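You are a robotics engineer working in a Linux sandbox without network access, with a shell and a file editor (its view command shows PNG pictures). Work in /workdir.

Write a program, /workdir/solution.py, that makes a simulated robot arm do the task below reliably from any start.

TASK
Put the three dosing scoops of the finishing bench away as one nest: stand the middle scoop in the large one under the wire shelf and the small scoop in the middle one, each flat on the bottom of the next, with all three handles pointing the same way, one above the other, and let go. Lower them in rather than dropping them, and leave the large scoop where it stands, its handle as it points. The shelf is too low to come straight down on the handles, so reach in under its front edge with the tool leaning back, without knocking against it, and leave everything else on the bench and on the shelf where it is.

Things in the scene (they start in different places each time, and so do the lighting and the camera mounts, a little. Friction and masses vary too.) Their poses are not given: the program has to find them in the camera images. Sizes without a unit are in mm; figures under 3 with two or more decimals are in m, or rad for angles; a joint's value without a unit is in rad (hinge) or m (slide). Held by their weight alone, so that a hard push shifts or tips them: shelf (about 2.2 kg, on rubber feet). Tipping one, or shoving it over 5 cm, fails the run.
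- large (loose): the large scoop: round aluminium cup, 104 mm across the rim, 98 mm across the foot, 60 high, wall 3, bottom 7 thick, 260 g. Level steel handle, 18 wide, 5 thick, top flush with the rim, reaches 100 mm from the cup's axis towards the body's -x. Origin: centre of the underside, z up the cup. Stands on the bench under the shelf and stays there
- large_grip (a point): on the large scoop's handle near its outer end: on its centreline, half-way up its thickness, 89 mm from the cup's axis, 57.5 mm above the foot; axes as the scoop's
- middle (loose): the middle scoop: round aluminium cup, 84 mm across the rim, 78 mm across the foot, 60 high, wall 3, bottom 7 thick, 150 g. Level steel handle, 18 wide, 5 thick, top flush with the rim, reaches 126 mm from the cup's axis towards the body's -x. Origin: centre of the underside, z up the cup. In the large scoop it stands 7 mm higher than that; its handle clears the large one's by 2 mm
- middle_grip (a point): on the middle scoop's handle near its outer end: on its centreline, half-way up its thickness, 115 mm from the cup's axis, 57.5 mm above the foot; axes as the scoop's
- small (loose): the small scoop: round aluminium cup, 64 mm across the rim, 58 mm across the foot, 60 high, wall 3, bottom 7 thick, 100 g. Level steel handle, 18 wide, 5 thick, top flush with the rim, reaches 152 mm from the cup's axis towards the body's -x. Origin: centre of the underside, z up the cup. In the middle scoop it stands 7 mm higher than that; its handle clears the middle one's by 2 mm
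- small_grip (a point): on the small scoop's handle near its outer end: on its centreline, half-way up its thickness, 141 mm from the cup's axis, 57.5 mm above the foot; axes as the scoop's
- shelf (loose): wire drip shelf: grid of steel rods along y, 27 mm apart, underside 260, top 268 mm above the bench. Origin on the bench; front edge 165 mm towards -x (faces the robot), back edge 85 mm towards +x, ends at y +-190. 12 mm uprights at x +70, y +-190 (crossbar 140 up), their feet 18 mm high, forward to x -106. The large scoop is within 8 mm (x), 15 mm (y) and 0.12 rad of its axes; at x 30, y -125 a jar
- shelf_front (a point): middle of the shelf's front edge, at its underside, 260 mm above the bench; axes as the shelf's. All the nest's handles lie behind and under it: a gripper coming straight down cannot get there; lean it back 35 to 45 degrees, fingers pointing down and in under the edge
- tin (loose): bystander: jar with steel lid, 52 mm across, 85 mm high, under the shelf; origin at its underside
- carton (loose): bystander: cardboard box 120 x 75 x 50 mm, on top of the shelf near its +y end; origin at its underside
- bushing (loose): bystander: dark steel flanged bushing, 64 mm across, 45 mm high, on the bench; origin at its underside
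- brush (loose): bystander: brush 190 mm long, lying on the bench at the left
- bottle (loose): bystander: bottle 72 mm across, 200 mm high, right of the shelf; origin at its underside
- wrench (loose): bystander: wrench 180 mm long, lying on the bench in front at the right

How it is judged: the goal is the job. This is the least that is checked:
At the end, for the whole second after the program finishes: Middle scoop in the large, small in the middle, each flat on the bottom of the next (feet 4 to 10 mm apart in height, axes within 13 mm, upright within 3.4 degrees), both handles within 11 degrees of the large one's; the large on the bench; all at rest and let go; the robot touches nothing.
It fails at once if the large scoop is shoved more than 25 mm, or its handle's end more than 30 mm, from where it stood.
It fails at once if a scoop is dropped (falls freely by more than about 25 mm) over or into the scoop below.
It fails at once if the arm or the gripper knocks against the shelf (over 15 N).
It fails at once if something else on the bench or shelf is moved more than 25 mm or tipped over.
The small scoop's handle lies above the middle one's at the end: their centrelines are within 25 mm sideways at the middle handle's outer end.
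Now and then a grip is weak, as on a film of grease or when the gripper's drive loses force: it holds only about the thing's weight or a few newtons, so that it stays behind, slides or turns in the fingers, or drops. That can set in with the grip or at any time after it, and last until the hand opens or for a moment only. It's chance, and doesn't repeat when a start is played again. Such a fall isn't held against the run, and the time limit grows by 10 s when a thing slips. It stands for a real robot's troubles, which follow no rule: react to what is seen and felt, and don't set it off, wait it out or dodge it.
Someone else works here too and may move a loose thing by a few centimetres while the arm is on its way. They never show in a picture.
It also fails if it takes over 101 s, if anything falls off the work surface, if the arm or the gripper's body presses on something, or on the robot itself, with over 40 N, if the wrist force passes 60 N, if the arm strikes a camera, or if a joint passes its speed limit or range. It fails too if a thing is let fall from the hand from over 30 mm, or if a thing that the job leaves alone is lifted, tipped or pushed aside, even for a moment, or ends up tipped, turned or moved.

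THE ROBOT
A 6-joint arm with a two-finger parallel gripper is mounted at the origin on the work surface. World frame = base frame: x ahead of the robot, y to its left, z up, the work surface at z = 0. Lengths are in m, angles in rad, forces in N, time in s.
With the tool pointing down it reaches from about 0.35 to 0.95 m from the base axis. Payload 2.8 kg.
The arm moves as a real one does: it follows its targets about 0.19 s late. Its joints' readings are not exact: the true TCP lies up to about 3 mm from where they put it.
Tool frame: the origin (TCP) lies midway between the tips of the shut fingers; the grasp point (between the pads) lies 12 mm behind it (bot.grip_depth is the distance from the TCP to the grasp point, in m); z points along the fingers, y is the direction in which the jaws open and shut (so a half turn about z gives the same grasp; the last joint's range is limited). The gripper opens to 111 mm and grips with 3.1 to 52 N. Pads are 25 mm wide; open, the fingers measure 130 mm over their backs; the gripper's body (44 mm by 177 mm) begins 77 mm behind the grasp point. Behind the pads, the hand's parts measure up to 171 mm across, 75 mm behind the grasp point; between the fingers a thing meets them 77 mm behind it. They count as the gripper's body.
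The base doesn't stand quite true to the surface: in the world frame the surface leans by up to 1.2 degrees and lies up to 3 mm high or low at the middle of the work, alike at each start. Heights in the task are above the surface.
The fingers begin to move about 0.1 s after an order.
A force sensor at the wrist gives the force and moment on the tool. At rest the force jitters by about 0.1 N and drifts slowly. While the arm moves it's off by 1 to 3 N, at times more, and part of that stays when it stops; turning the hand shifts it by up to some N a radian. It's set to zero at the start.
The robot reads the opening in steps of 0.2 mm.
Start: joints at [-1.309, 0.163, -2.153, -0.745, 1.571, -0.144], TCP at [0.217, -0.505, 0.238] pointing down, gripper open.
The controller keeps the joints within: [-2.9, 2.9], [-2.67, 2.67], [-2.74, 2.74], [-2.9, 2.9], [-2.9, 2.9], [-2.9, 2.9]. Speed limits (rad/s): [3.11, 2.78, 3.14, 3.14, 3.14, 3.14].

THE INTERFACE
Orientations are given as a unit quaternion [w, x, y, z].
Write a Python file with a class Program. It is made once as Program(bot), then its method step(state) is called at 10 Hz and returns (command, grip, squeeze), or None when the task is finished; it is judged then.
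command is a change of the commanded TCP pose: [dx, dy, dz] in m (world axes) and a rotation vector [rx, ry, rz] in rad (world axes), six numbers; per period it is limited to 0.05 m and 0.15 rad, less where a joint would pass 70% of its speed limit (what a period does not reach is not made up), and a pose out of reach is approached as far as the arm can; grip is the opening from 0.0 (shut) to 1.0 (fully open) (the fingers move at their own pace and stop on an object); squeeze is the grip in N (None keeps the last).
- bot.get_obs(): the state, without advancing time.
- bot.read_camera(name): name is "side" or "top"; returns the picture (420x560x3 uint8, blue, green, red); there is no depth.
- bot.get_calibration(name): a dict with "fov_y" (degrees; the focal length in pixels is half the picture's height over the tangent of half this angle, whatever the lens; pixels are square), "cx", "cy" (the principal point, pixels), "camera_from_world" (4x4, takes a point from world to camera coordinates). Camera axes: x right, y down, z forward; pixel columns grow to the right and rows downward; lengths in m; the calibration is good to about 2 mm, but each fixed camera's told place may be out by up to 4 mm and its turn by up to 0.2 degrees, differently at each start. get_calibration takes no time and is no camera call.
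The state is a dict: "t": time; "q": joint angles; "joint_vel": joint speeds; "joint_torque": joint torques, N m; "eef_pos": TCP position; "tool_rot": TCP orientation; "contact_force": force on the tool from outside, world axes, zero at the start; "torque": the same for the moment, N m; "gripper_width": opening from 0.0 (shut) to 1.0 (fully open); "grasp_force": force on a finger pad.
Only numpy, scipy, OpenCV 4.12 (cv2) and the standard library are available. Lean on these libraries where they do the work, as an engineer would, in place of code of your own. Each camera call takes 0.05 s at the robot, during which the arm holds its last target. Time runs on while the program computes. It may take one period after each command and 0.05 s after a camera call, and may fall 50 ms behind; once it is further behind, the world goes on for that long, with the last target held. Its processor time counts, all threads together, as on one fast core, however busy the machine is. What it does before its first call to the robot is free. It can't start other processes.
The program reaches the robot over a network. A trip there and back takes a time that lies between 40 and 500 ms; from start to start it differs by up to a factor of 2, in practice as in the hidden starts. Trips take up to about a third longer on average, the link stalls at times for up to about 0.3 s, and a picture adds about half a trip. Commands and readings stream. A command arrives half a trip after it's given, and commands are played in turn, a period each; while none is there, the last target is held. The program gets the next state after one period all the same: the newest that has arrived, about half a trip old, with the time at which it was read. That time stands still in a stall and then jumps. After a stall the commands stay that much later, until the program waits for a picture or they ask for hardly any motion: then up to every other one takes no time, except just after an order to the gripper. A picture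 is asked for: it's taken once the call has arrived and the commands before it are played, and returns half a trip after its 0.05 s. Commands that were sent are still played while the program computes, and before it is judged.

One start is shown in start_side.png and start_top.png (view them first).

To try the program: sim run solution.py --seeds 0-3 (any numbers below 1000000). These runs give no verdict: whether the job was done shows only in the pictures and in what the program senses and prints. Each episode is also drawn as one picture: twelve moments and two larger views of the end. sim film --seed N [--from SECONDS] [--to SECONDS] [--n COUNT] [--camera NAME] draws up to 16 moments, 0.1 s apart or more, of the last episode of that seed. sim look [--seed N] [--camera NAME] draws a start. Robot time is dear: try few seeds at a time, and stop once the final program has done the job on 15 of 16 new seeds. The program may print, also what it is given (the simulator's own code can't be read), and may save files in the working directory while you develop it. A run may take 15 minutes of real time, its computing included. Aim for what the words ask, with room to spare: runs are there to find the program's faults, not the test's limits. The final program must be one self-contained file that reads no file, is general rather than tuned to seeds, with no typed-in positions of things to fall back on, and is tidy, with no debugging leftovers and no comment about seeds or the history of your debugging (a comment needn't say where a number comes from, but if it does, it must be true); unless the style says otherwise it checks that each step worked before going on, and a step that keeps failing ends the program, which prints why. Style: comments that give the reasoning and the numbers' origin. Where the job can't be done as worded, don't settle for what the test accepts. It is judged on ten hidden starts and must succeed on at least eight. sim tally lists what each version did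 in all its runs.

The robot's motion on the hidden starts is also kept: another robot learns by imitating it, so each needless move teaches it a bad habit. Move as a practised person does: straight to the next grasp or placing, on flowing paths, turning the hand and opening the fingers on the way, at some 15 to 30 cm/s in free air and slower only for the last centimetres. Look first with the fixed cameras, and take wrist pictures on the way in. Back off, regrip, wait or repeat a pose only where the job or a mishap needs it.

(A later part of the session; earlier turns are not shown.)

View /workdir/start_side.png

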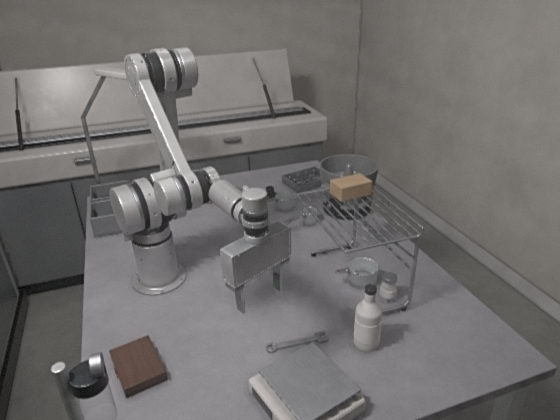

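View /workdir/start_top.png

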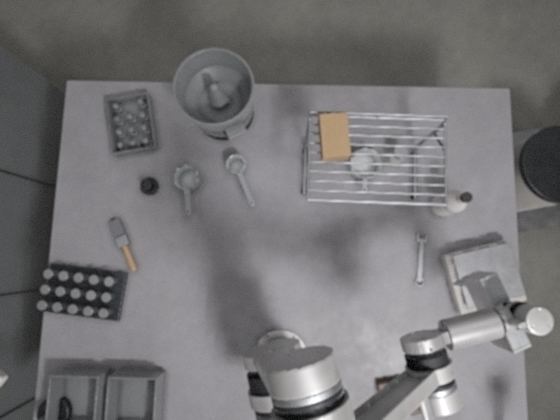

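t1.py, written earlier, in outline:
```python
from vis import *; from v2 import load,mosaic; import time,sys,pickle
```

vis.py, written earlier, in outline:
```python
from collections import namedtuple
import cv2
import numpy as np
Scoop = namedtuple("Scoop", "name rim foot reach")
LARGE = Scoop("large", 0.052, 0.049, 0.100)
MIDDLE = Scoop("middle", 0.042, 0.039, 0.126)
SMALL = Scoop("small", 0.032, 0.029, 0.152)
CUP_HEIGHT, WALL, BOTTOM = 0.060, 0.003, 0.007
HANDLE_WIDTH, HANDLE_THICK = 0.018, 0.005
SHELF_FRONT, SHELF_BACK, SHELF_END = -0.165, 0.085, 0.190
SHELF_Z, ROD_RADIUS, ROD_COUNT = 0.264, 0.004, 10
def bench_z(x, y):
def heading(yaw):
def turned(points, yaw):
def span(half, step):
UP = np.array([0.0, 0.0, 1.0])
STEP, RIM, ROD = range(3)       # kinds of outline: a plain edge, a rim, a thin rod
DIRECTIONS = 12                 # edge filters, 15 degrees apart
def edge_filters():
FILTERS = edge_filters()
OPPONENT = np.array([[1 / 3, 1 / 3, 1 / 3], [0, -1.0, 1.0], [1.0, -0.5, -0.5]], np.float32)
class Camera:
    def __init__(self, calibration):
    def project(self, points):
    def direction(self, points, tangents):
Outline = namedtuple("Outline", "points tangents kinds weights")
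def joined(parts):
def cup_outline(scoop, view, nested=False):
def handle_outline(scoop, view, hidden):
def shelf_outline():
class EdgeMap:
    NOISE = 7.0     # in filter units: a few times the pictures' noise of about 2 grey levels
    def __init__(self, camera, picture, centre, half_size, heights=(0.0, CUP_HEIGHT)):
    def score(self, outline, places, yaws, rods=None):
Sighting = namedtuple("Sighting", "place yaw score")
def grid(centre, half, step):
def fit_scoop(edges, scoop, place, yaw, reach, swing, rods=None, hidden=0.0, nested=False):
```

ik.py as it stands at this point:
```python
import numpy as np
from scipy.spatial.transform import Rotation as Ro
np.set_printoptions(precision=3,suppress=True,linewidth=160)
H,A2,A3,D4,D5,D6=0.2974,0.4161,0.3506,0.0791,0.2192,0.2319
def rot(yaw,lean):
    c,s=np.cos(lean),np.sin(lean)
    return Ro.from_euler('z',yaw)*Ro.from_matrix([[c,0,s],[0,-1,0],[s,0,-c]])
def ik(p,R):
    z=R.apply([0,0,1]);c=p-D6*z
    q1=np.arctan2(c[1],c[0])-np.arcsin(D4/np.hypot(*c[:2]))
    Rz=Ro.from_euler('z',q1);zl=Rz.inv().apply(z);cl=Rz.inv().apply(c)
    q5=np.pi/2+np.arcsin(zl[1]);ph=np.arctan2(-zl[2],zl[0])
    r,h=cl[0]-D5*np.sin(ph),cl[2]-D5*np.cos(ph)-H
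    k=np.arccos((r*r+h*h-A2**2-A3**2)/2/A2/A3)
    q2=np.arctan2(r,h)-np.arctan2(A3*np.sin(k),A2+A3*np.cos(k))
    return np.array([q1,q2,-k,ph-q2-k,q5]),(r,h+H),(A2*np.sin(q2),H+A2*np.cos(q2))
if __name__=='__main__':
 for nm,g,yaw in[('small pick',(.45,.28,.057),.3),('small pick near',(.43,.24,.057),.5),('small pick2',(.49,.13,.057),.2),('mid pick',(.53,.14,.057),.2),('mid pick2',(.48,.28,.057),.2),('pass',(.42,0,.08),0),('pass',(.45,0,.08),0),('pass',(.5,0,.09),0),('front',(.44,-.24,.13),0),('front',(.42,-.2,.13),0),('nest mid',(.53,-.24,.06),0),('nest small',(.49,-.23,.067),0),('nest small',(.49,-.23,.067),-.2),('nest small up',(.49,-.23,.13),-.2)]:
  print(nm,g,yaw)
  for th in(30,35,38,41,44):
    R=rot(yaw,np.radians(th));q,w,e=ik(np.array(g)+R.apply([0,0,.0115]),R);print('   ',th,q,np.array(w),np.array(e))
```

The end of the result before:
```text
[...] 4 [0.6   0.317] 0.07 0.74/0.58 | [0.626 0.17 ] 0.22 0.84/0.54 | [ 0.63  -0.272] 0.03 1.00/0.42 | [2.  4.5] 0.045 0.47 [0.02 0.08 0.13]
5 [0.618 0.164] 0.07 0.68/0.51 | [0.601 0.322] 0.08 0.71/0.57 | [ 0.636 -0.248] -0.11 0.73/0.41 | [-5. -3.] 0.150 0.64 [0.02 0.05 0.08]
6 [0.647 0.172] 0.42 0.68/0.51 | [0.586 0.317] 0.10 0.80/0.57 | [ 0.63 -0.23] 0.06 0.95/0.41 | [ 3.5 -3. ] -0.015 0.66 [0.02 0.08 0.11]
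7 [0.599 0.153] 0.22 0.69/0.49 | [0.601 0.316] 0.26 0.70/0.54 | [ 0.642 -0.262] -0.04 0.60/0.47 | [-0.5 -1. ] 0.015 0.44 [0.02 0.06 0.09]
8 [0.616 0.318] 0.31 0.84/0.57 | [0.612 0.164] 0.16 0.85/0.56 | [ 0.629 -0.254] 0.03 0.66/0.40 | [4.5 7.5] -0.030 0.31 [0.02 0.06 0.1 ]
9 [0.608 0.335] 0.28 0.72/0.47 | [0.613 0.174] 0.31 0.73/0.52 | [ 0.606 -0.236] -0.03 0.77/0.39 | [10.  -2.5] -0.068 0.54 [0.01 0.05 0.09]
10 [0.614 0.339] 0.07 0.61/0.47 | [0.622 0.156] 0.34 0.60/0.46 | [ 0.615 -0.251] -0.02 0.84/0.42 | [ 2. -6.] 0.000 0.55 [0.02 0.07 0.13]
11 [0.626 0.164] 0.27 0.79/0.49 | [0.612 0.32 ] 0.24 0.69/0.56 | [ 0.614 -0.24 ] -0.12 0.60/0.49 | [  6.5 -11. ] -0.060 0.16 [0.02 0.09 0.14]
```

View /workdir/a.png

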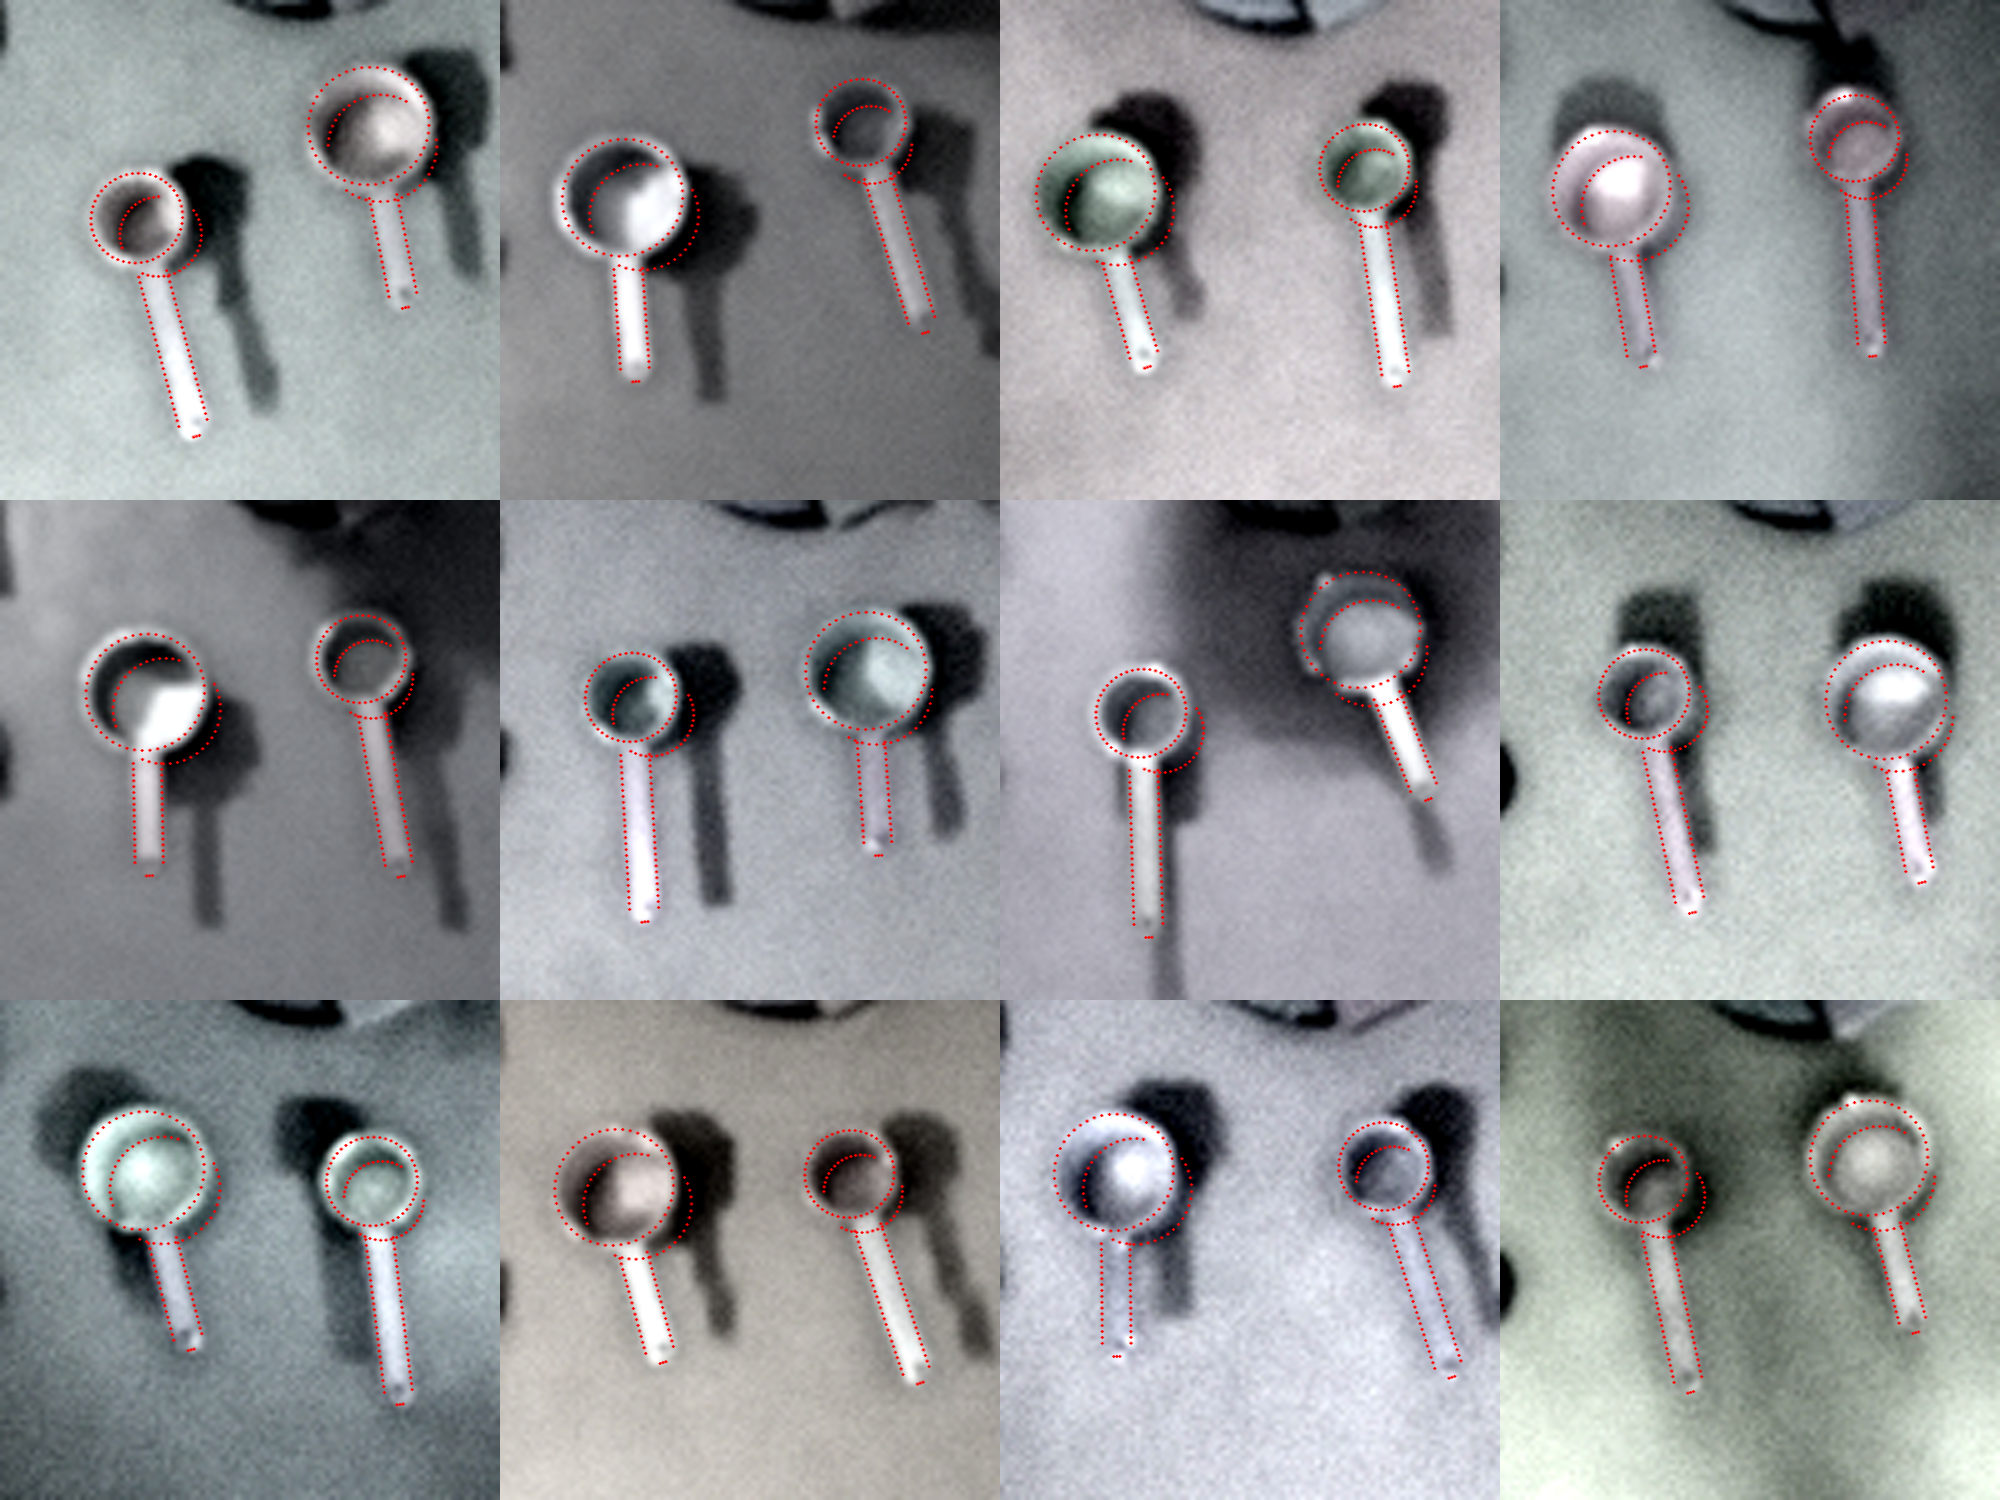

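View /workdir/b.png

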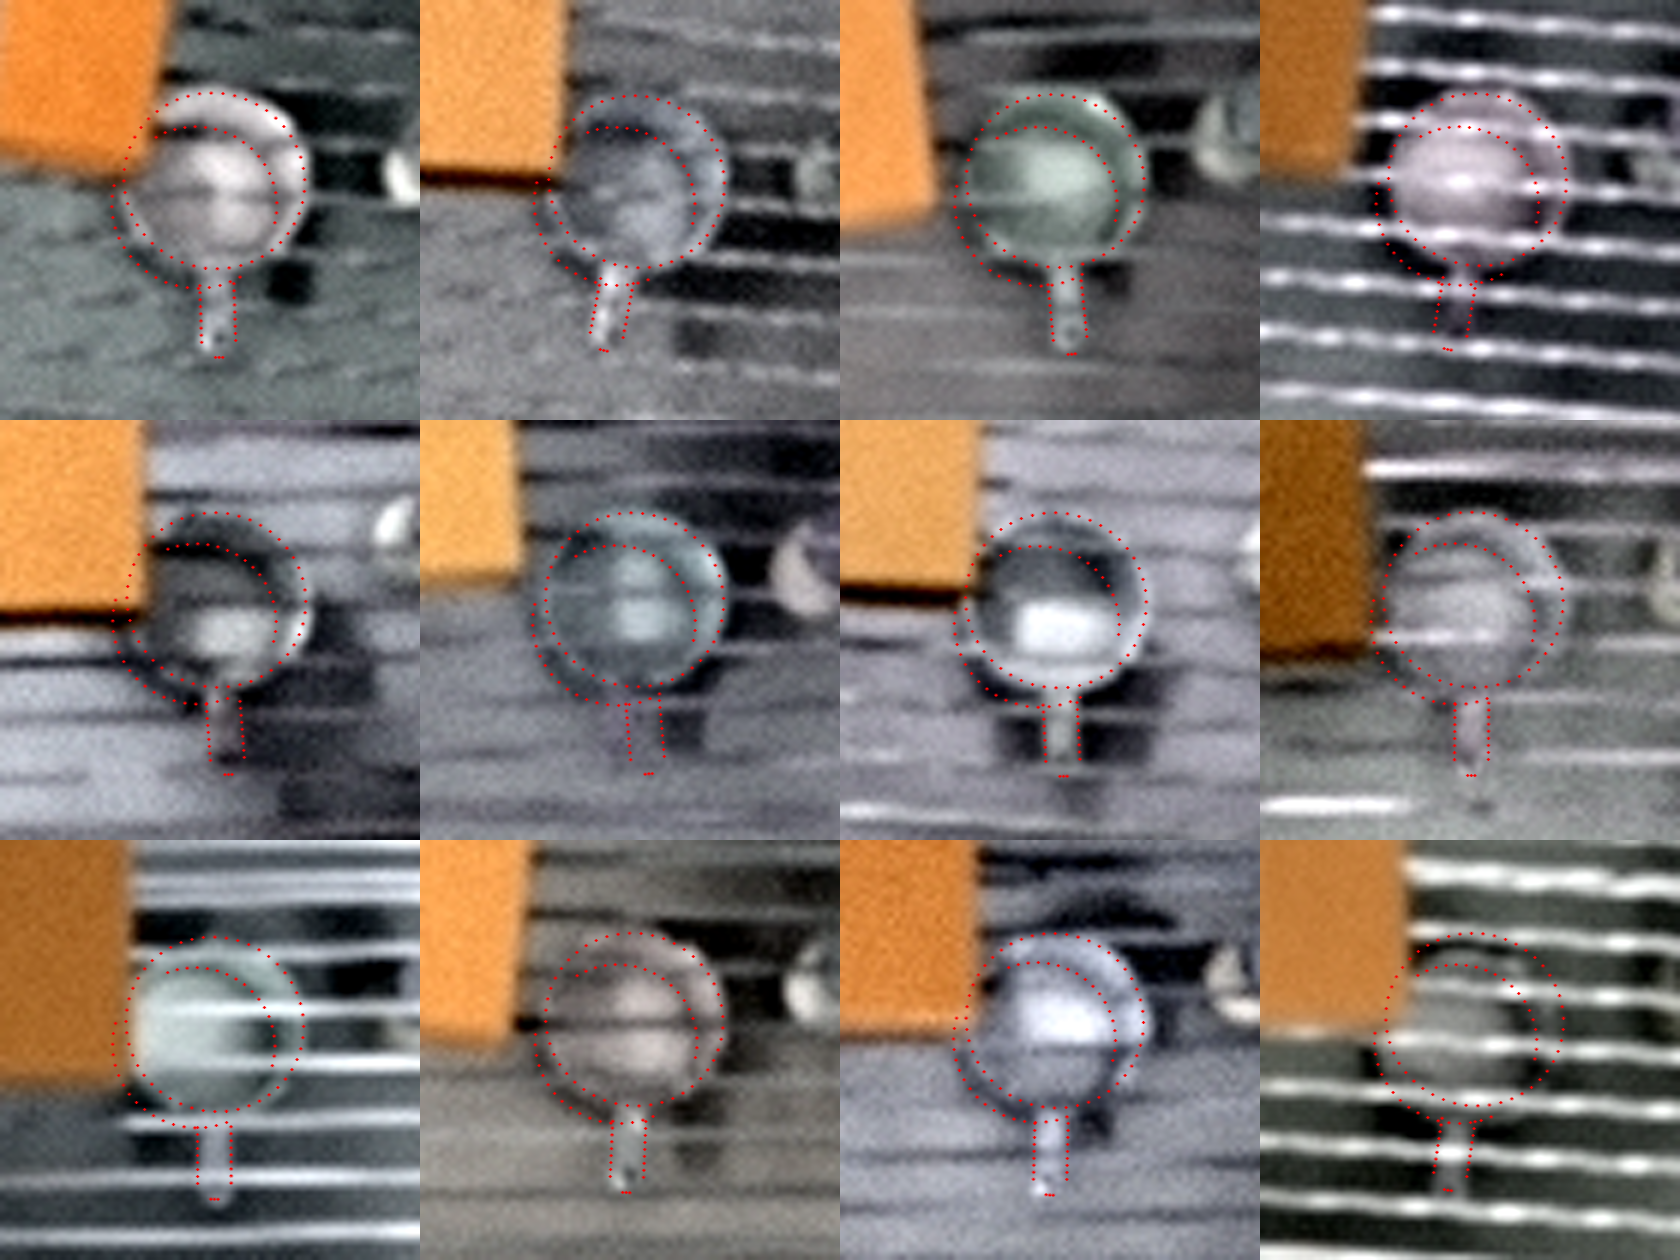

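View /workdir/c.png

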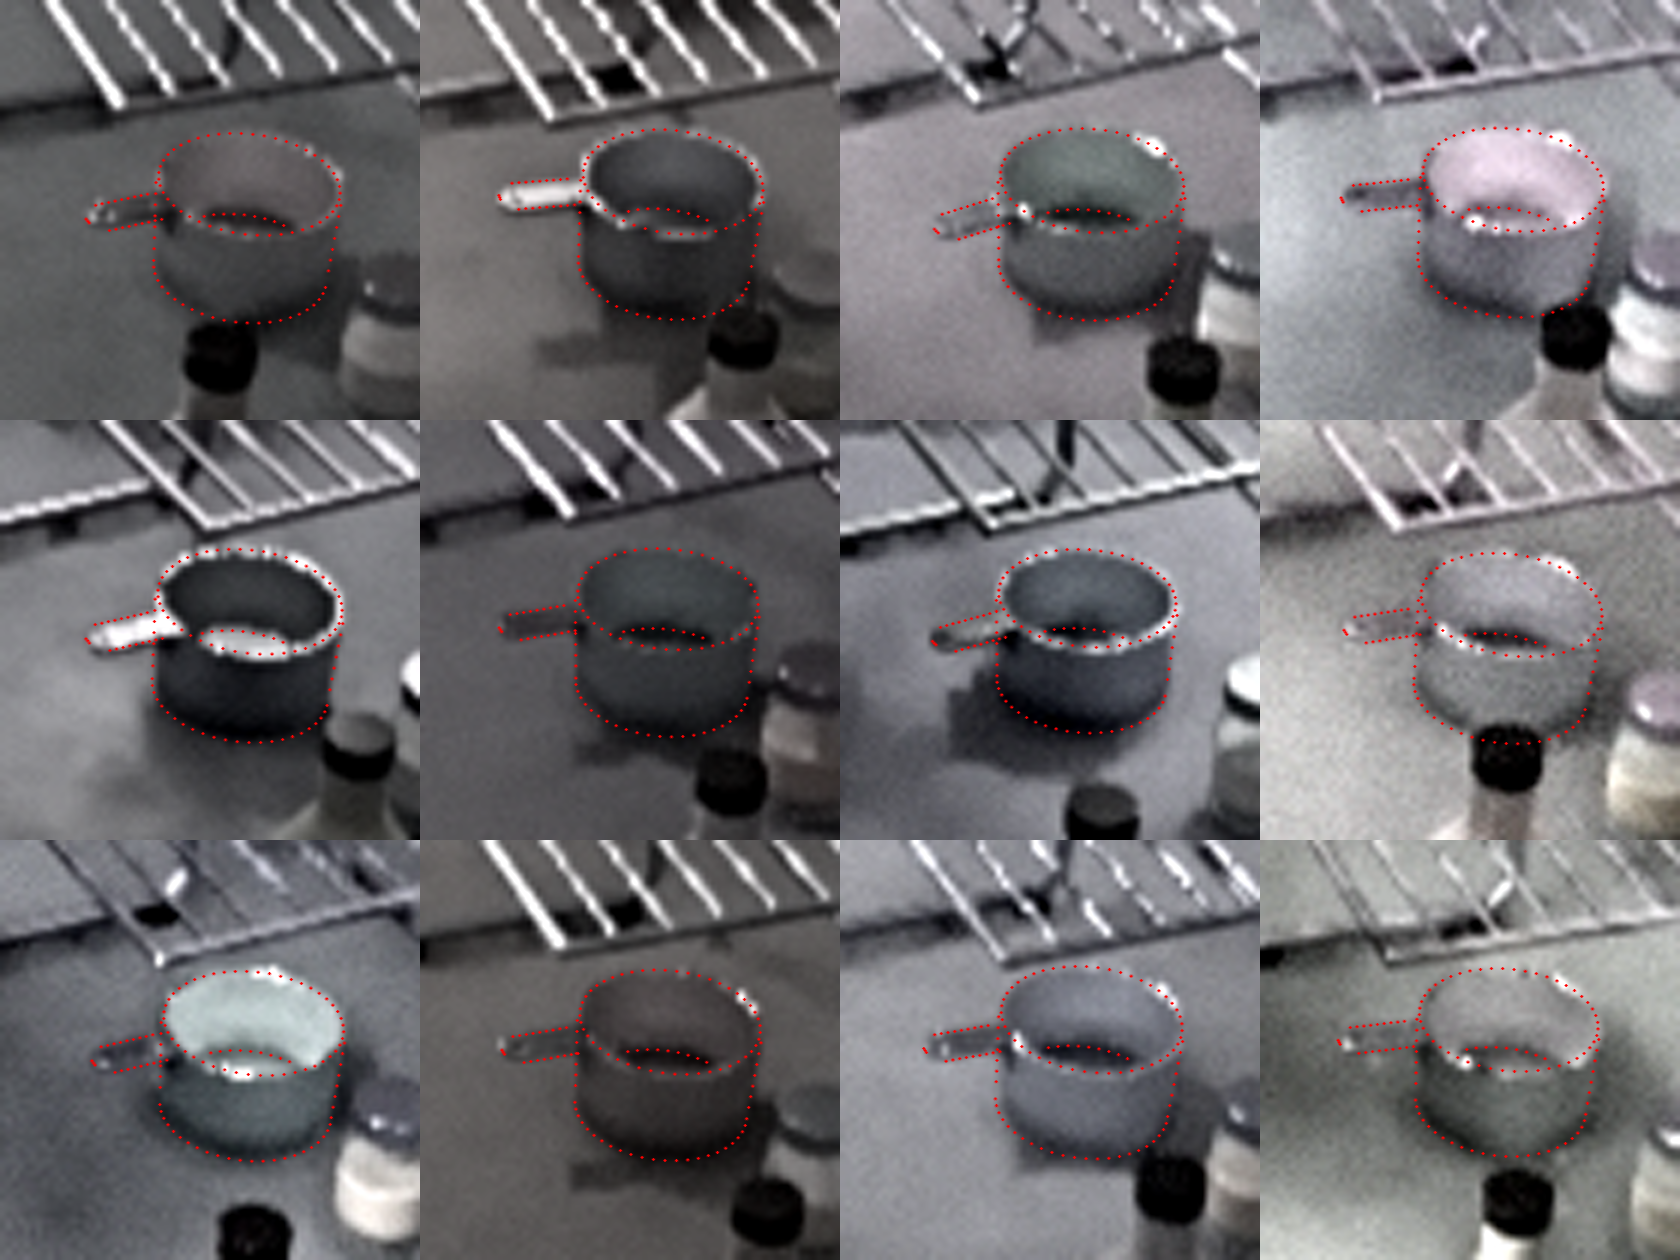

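```bash
cd /workdir; cat > t2.py <<'E'
from t1 import *
import vis
from ik import *
for y in(.1,0,-.06,-.12,-.18):
  for z in(.085,.125):
    for th in(35,38,40):
      o=[]
      for yaw in(-.2,0,.2,.4,.6,.8):
        for x in np.arange(.3,.6,.005):
          R=rot(yaw,np.radians(th))
          with np.errstate(all='ignore'): q,w,e=ik(np.array([x,y,z])+R.apply([0,0,.0115]),R)
          if q[2]>-2.7 and q[3]>-2.86:break
        o.append(x)
      print(y,z,th,np.array(o))
A=[]
for i in range(12):
    d=load(i);top,side=Camera(d['cal_top']),Camera(d['cal_side'])
    c=np.array([.64,-.24,bench_z(.64,-.24)]);es=EdgeMap(side,d['side'][0],c,.2);L=search_scoop(es,LARGE,c,.1,span(.5,.04))[0]
    o=shelf_outline();t=time.process_time();S=[]
    pl=grid(L.place,(.018,.027),.003);yw=L.yaw+span(.18,.012);row=[]
    for cam,n in((top,'top'),(side,'side')):
        e=EdgeMap(cam,d[n][0],L.place+[-.04,0,0],(.18,.24),(.26,.27));s,w=e.score(o,pl,yw);s=s/w;S.append(s)
        a,b=np.unravel_index(s.argmax(),s.shape);row+=[((pl[b]-L.place)*1e3)[:2].round(),yw[a].round(3),s.max().round(2)]
        im=cv2.resize(d[n][0],None,fx=3,fy=3,interpolation=cv2.INTER_CUBIC)
        for p in (cam.project(turned(o.points,yw[a])+pl[b])+.5)*3-.5: cv2.circle(im,tuple((p*16).astype(int)),16,(0,0,255),-1,cv2.LINE_AA,4)
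        u,v=(cam.project(L.place+[-.04,0,.26])*3).astype(int);A.append(im[v-170:v+170,u-240:u+240])
    print(i,L.yaw.round(2),*row,round(time.process_time()-t,2))
cv2.imwrite('a.png',mosaic(A,4))
B=[]
for i in range(12):
    d=load(i);top,side=Camera(d['cal_top']),Camera(d['cal_side'])
    c=np.array([.64,-.24,bench_z(.64,-.24)]);es=EdgeMap(side,d['side'][0],c,.2);L=search_scoop(es,LARGE,c,.1,span(.5,.04))[0]
    row=[]
    for k in(1,5,7):
      for j in range(3):
        pic=cv2.morphologyEx(d['top'][j],cv2.MORPH_OPEN,np.ones((k,1)))
        lt=fit_scoop(EdgeMap(top,pic,c,.15),LARGE,L.place,L.yaw,.018,.09,np.array([0,1.,0]))
        row.append('%5.1f %5.1f'%tuple((lt.place-L.place)[:2]*1e3))
      row.append('%.2f %.2f|'%(lt.yaw-L.yaw,lt.score))
      if k==5:B.append(overlay(top,pic,[(LARGE,lt)],lt.place+[-.02,0,.06]))
    print(i,*row)
cv2.imwrite('b.png',mosaic(B,4))
E
python3 t2.py
```

View /workdir/a.png

View /workdir/b.png

```text
0.1 0.085 35 [0.47  0.485 0.485 0.475 0.455 0.445]
0.1 0.085 38 [0.485 0.5   0.505 0.495 0.47  0.44 ]
0.1 0.085 40 [0.5   0.515 0.3   0.505 0.48  0.445]
0.1 0.125 35 [0.455 0.47  0.47  0.465 0.465 0.47 ]
0.1 0.125 38 [0.475 0.49  0.49  0.48  0.46  0.465]
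0.1 0.125 40 [0.485 0.5   0.505 0.49  0.47  0.465]
0 0.085 35 [0.495 0.495 0.485 0.465 0.46  0.465]
0 0.085 38 [0.51  0.515 0.505 0.48  0.455 0.465]
0 0.085 40 [0.3   0.525 0.515 0.49  0.455 0.46 ]
0 0.125 35 [0.48  0.48  0.47  0.475 0.48  0.475]
0 0.125 38 [0.5  0.5  0.49 0.47 0.48 0.48]
0 0.125 40 [0.51  0.515 0.5   0.48  0.475 0.48 ]
-0.06 0.085 35 [0.49  0.485 0.47  0.45  0.46  0.455]
-0.06 0.085 38 [0.51  0.505 0.485 0.455 0.455 0.455]
-0.06 0.085 40 [0.525 0.52  0.5   0.465 0.455 0.46 ]
-0.06 0.125 35 [0.48  0.475 0.47  0.475 0.475 0.465]
-0.06 0.125 38 [0.5   0.49  0.475 0.47  0.475 0.47 ]
-0.06 0.125 40 [0.51  0.505 0.485 0.47  0.475 0.47 ]
-0.12 0.085 35 [0.48  0.465 0.44  0.445 0.445 0.435]
-0.12 0.085 38 [0.5   0.485 0.455 0.445 0.445 0.435]
-0.12 0.085 40 [0.51  0.495 0.465 0.44  0.445 0.435]
-0.12 0.125 35 [0.465 0.455 0.46  0.465 0.46  0.44 ]
-0.12 0.125 38 [0.485 0.47  0.455 0.465 0.46  0.44 ]
-0.12 0.125 40 [0.5   0.485 0.455 0.465 0.46  0.44 ]
-0.18 0.085 35 [0.455 0.43  0.42  0.425 0.42  0.39 ]
-0.18 0.085 38 [0.475 0.45  0.42  0.425 0.42  0.39 ]
-0.18 0.085 40 [0.485 0.46  0.415 0.425 0.42  0.39 ]
-0.18 0.125 35 [0.435 0.44  0.445 0.44  0.425 0.39 ]
-0.18 0.125 38 [0.46  0.435 0.44  0.445 0.43  0.385]
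-0.18 0.125 40 [0.47  0.445 0.44  0.445 0.43  0.385]
0 0.02 [-3. -6.] -0.064 0.69 [ 18. -21.] -0.076 1.41 0.16
1 -0.2 [ -6. -12.] -0.061 0.94 [ -6. -12.] -0.073 1.36 0.11
2 0.08 [-9. 27.] 0.001 0.8 [-9.  6.] 0.013 1.17 0.13
3 -0.13 [-6.  3.] -0.07 0.98 [-3.  3.] -0.07 1.09 0.11
4 0.02 [ 6. -3.] 0.025 0.82 [ 3. -3.] 0.037 1.52 0.11
5 -0.11 [0. 0.] -0.036 0.84 [ 3. -3.] -0.036 1.3 0.12
6 0.06 [  0. -15.] -0.036 0.85 [ 0. -9.] -0.06 1.36 0.13
7 -0.04 [-15.  -3.] -0.023 0.93 [18. -6.] -0.035 1.01 0.12
8 0.03 [-9. 15.] 0.044 0.99 [18.  6.] 0.044 1.18 0.14
9 -0.03 [12. -6.] -0.027 0.76 [ 3. -9.] -0.039 1.38 0.13
10 -0.02 [ 0. -9.] 0.004 0.74 [ 0. -9.] 0.016 1.3 0.11
11 -0.12 [ -3. -15.] -0.086 0.91 [  3. -15.] -0.074 1.11 0.16
0   6.5   4.5   6.0   4.0   5.0   3.5 -0.04 0.64|   6.0   4.0   5.5   3.5   6.0   3.5 -0.04 0.64|   6.0   3.0   6.0   3.0   6.0   3.0 -0.04 0.62|
1   2.0  -6.0   2.0  -6.0   2.0  -5.5 0.02 0.58|   0.5  -6.0   0.5  -6.0   0.5  -6.0 0.01 0.52|   0.5  -6.0   0.0  -8.5   1.5  -6.0 0.01 0.49|
2  -3.0  15.0  -2.0  15.0  -2.5  15.0 -0.04 0.67|  -5.0  14.0  -5.0  13.5  -5.0  14.0 -0.04 0.62|  -5.0  14.0  -5.0  13.5  -5.0  14.0 -0.04 0.56|
3  -0.5   0.5  -0.5   0.5  -0.5   0.5 -0.06 0.26|  -0.5   0.5  -0.5   0.5  -0.5   0.5 0.02 0.58|  -0.5  -1.0  -0.5  -0.5  -0.5  -1.0 -0.01 0.57|
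4   2.0   4.5   2.0   4.5   2.0   4.0 0.04 0.46|   1.0   4.5   2.0   3.0   0.5   4.5 0.05 0.43|  -0.5   3.0   1.5   2.5  -0.5   2.0 0.01 0.43|
5  -5.0  -3.0  -5.5  -3.5  -5.0  -3.0 0.07 0.59|  -5.5  -3.5  -5.0  -3.0  -5.0  -3.0 0.05 0.57|  -4.5  -3.5  -5.0  -3.0  -4.5  -4.0 0.12 0.60|
6   3.5  -3.0   3.5  -3.5   3.5  -3.5 -0.02 0.66|   0.0  -4.0   0.0  -4.0   0.0  -4.5 -0.04 0.65|  -0.5  -4.0  -0.5  -4.5   0.0  -4.5 -0.04 0.62|
7  -0.5  -1.0  -3.0  -1.0  -2.0  -1.0 0.01 0.44|  -2.0  -2.0  -1.5  -1.5  -2.0  -2.0 0.01 0.53|  -1.5  -2.5  -1.0  -2.5  -1.5  -1.5 0.01 0.53|
8   4.5   7.5   4.5   7.5   4.5   7.5 -0.02 0.32|   4.0   7.0   4.5   7.0   4.0   7.0 -0.01 0.62|   4.0   6.0   4.0   6.0   4.0   6.0 -0.04 0.63|
9  10.0  -2.5   9.0  -2.0   9.0  -2.0 -0.07 0.54|   9.0  -3.0   9.0  -2.5   9.0  -2.5 -0.07 0.58|   9.0  -4.0   9.0  -3.5   9.5  -3.0 -0.07 0.59|
10   2.0  -6.0   0.5  -6.5   1.5  -7.0 -0.02 0.54|   2.5  -5.5   2.5  -6.0   0.5  -7.5 -0.03 0.53|   2.0  -6.0   2.5  -6.0   2.5  -6.5 -0.01 0.50|
11   6.5 -11.0   6.5 -11.0   6.5 -11.0 -0.06 0.16|  -8.5  -4.5  -8.5  -4.5  -8.5  -4.5 0.00 0.49|  -8.5  -4.5  -9.0  -4.5  -8.0  -4.0 0.01 0.50|
```

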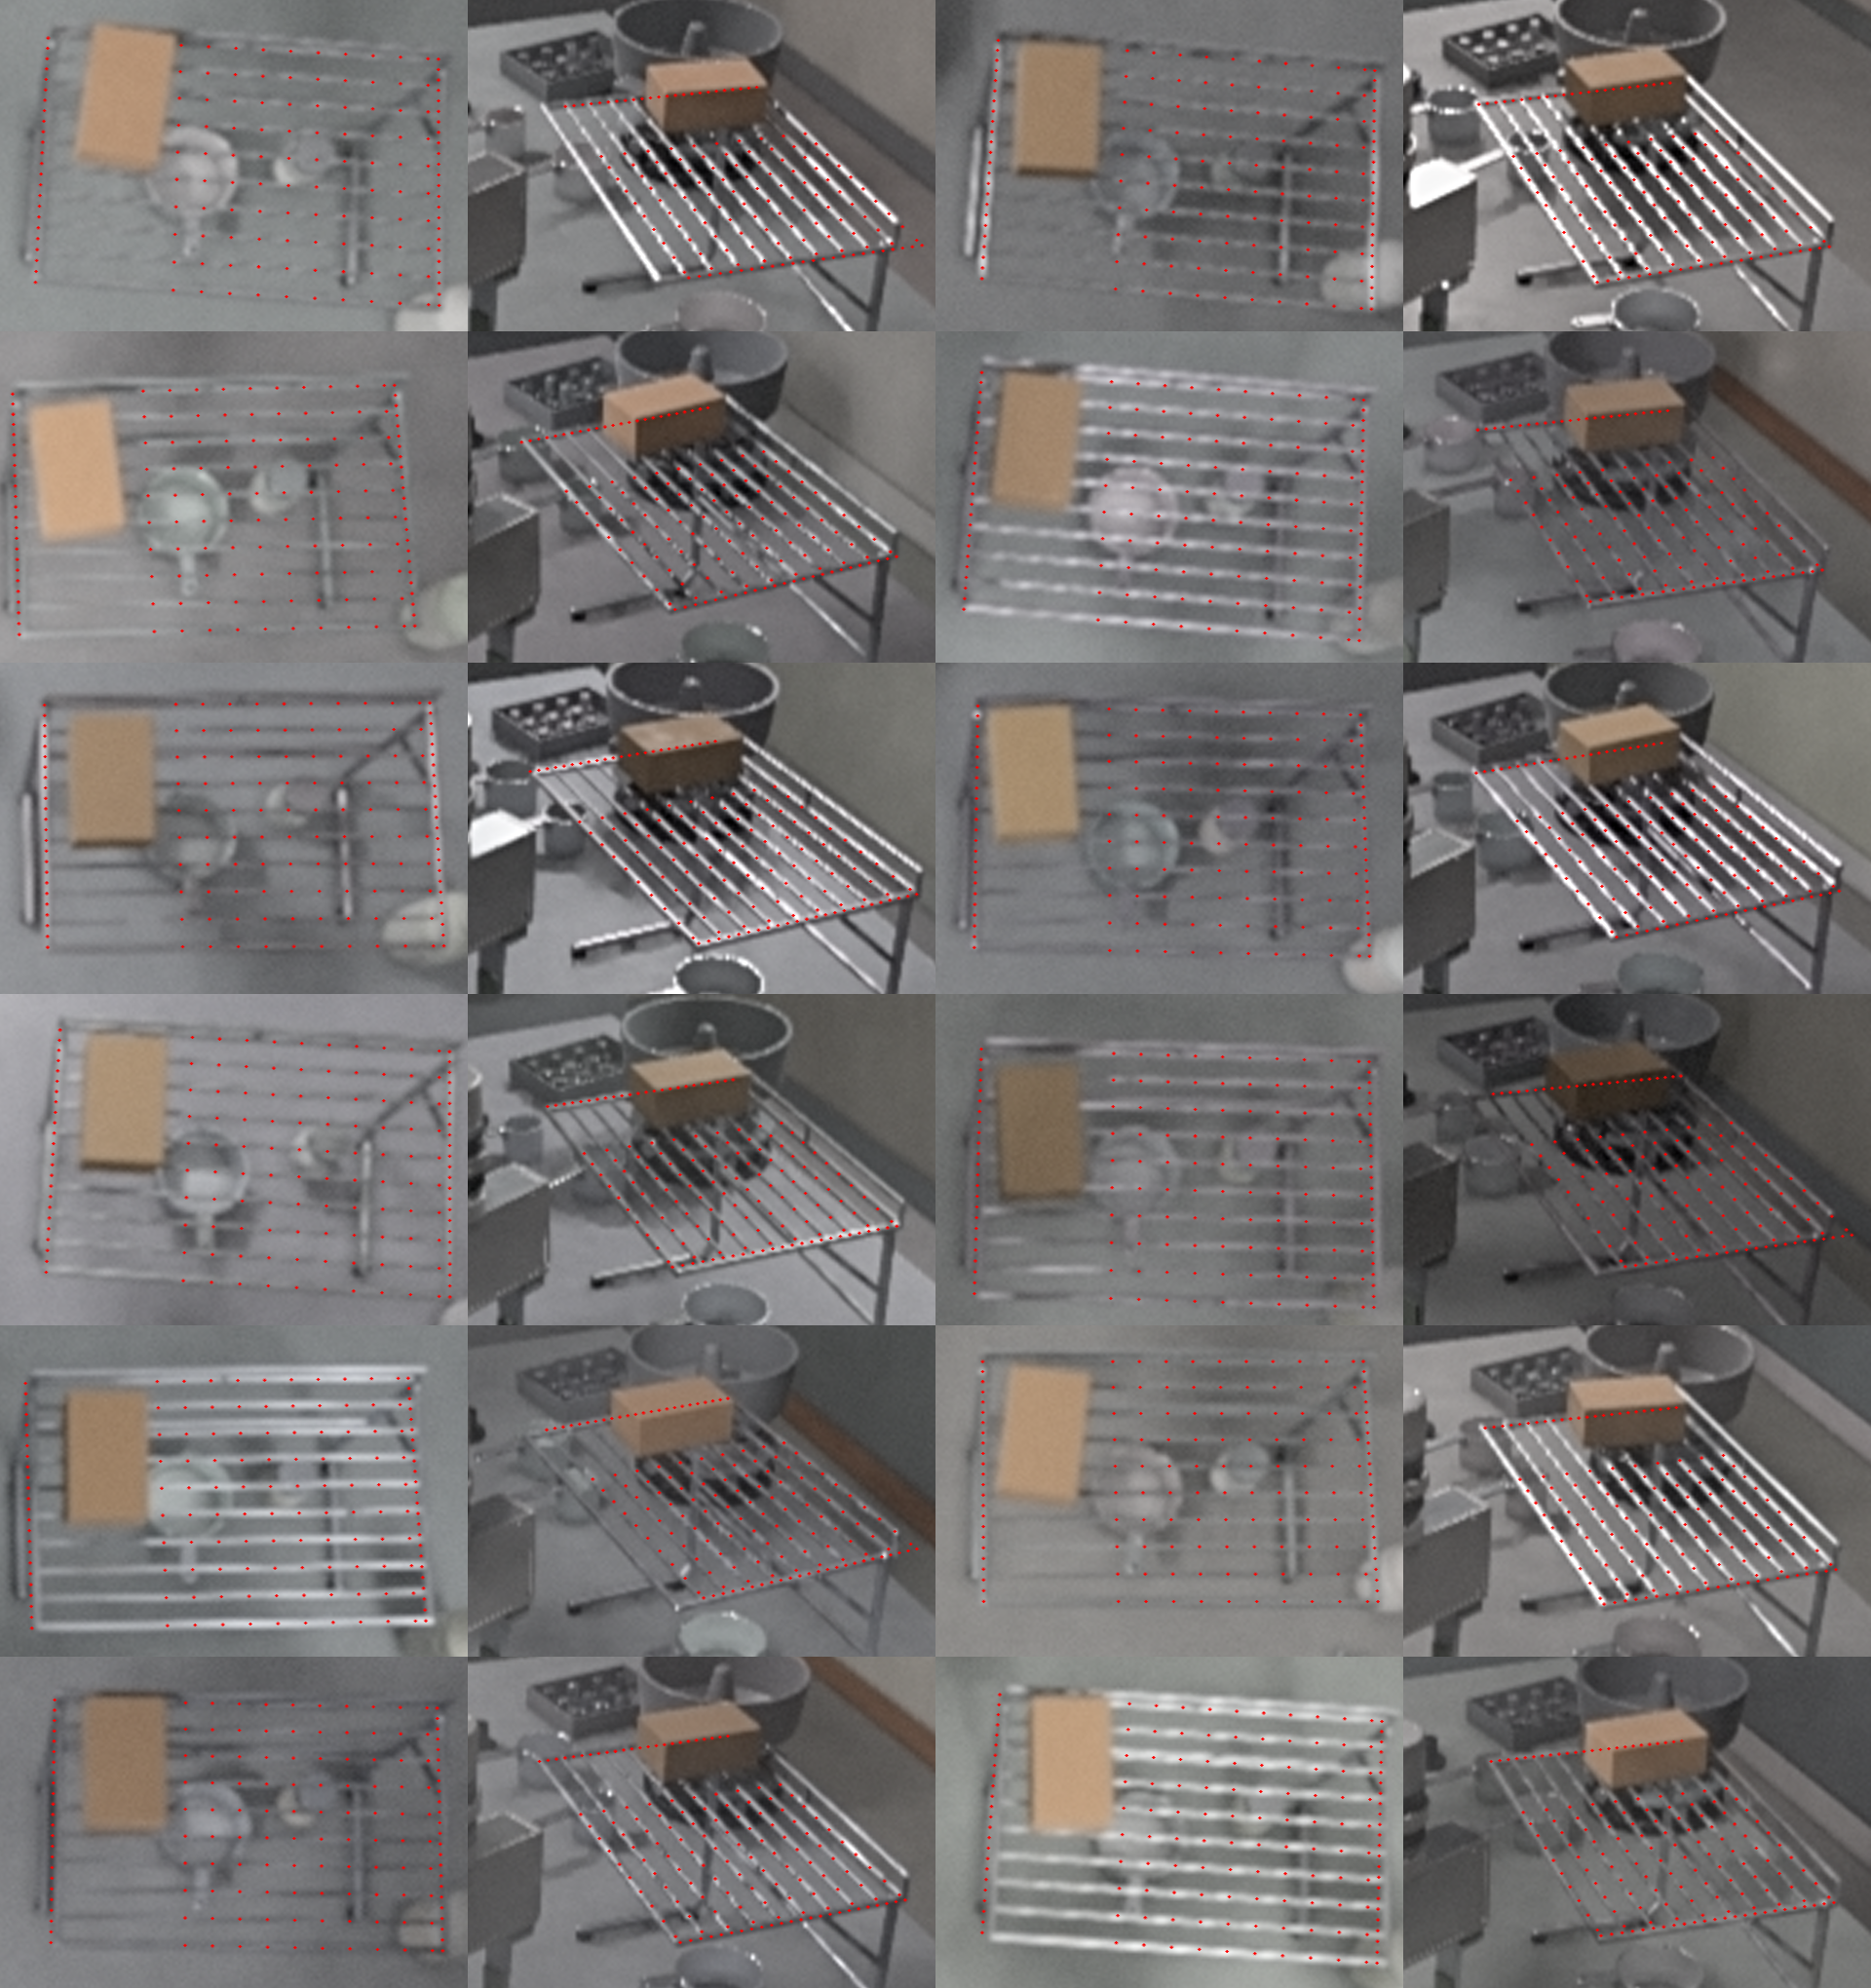

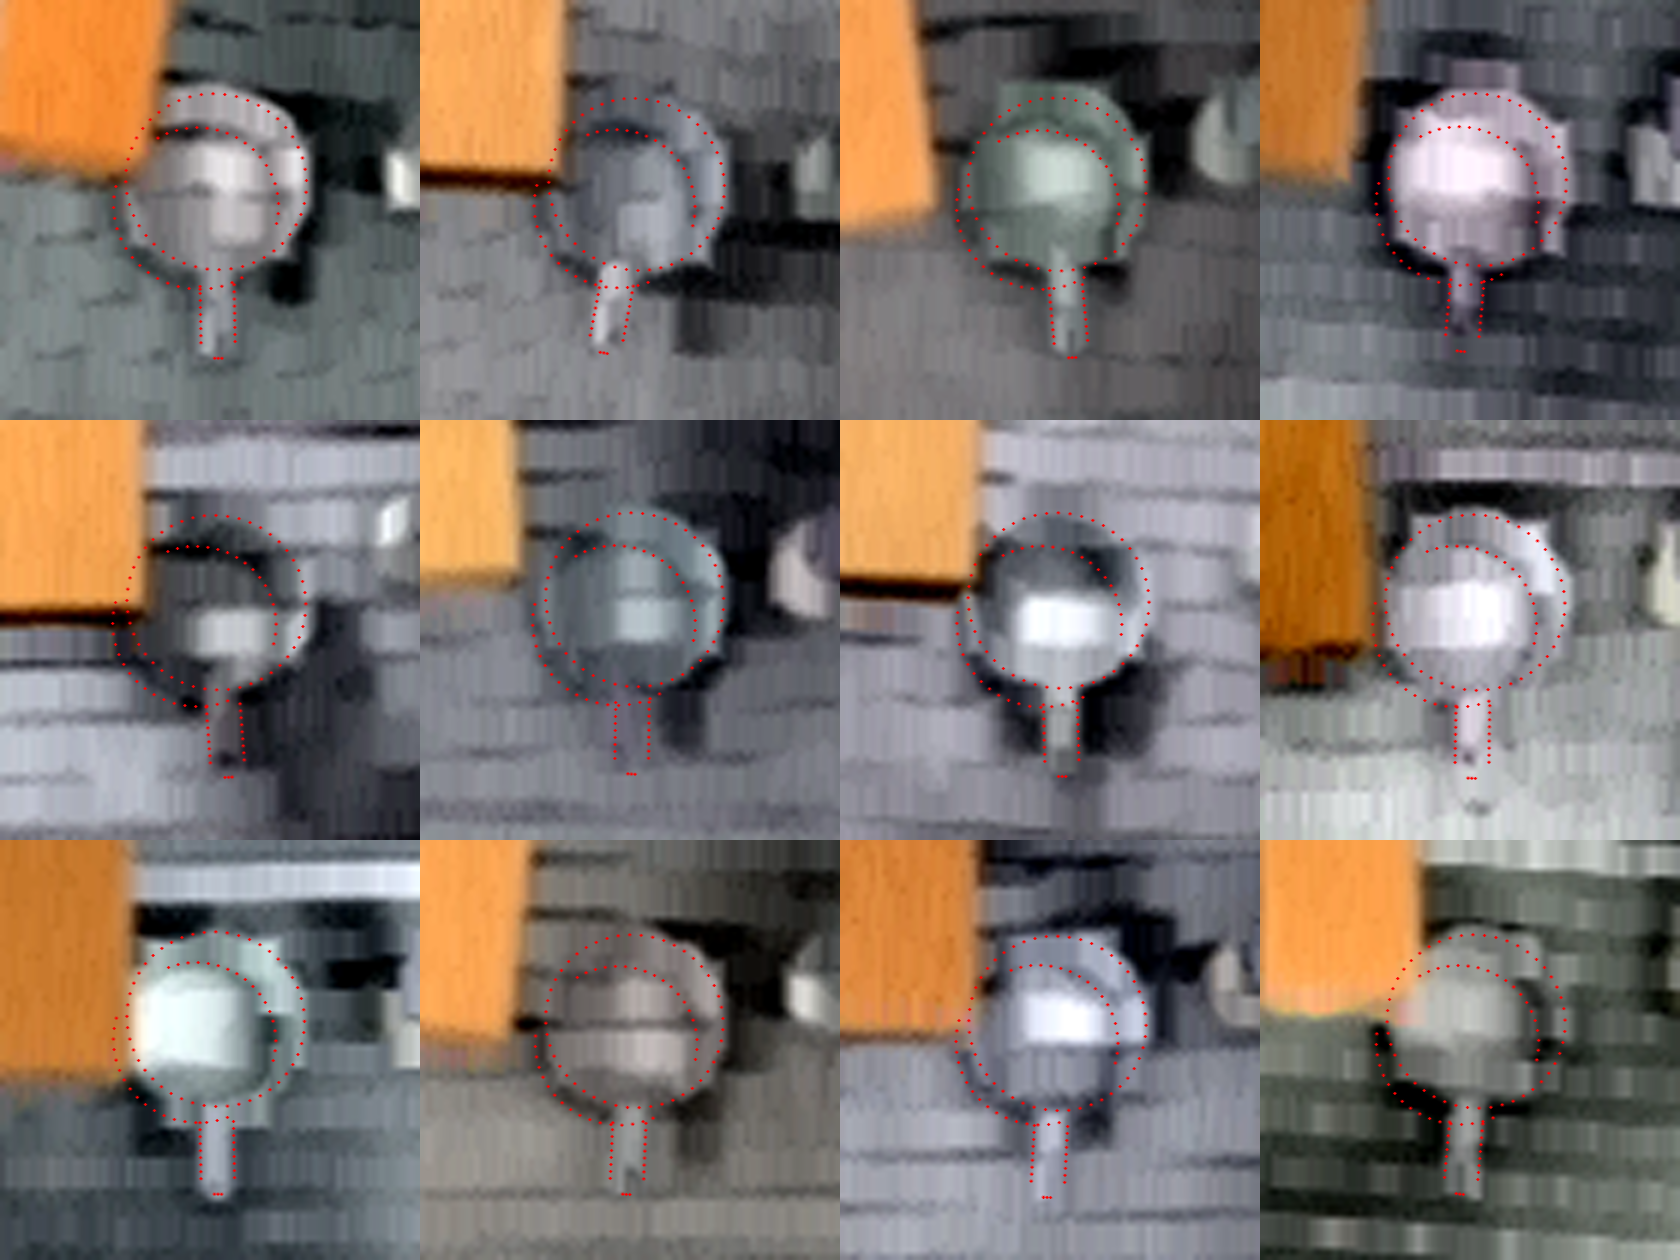

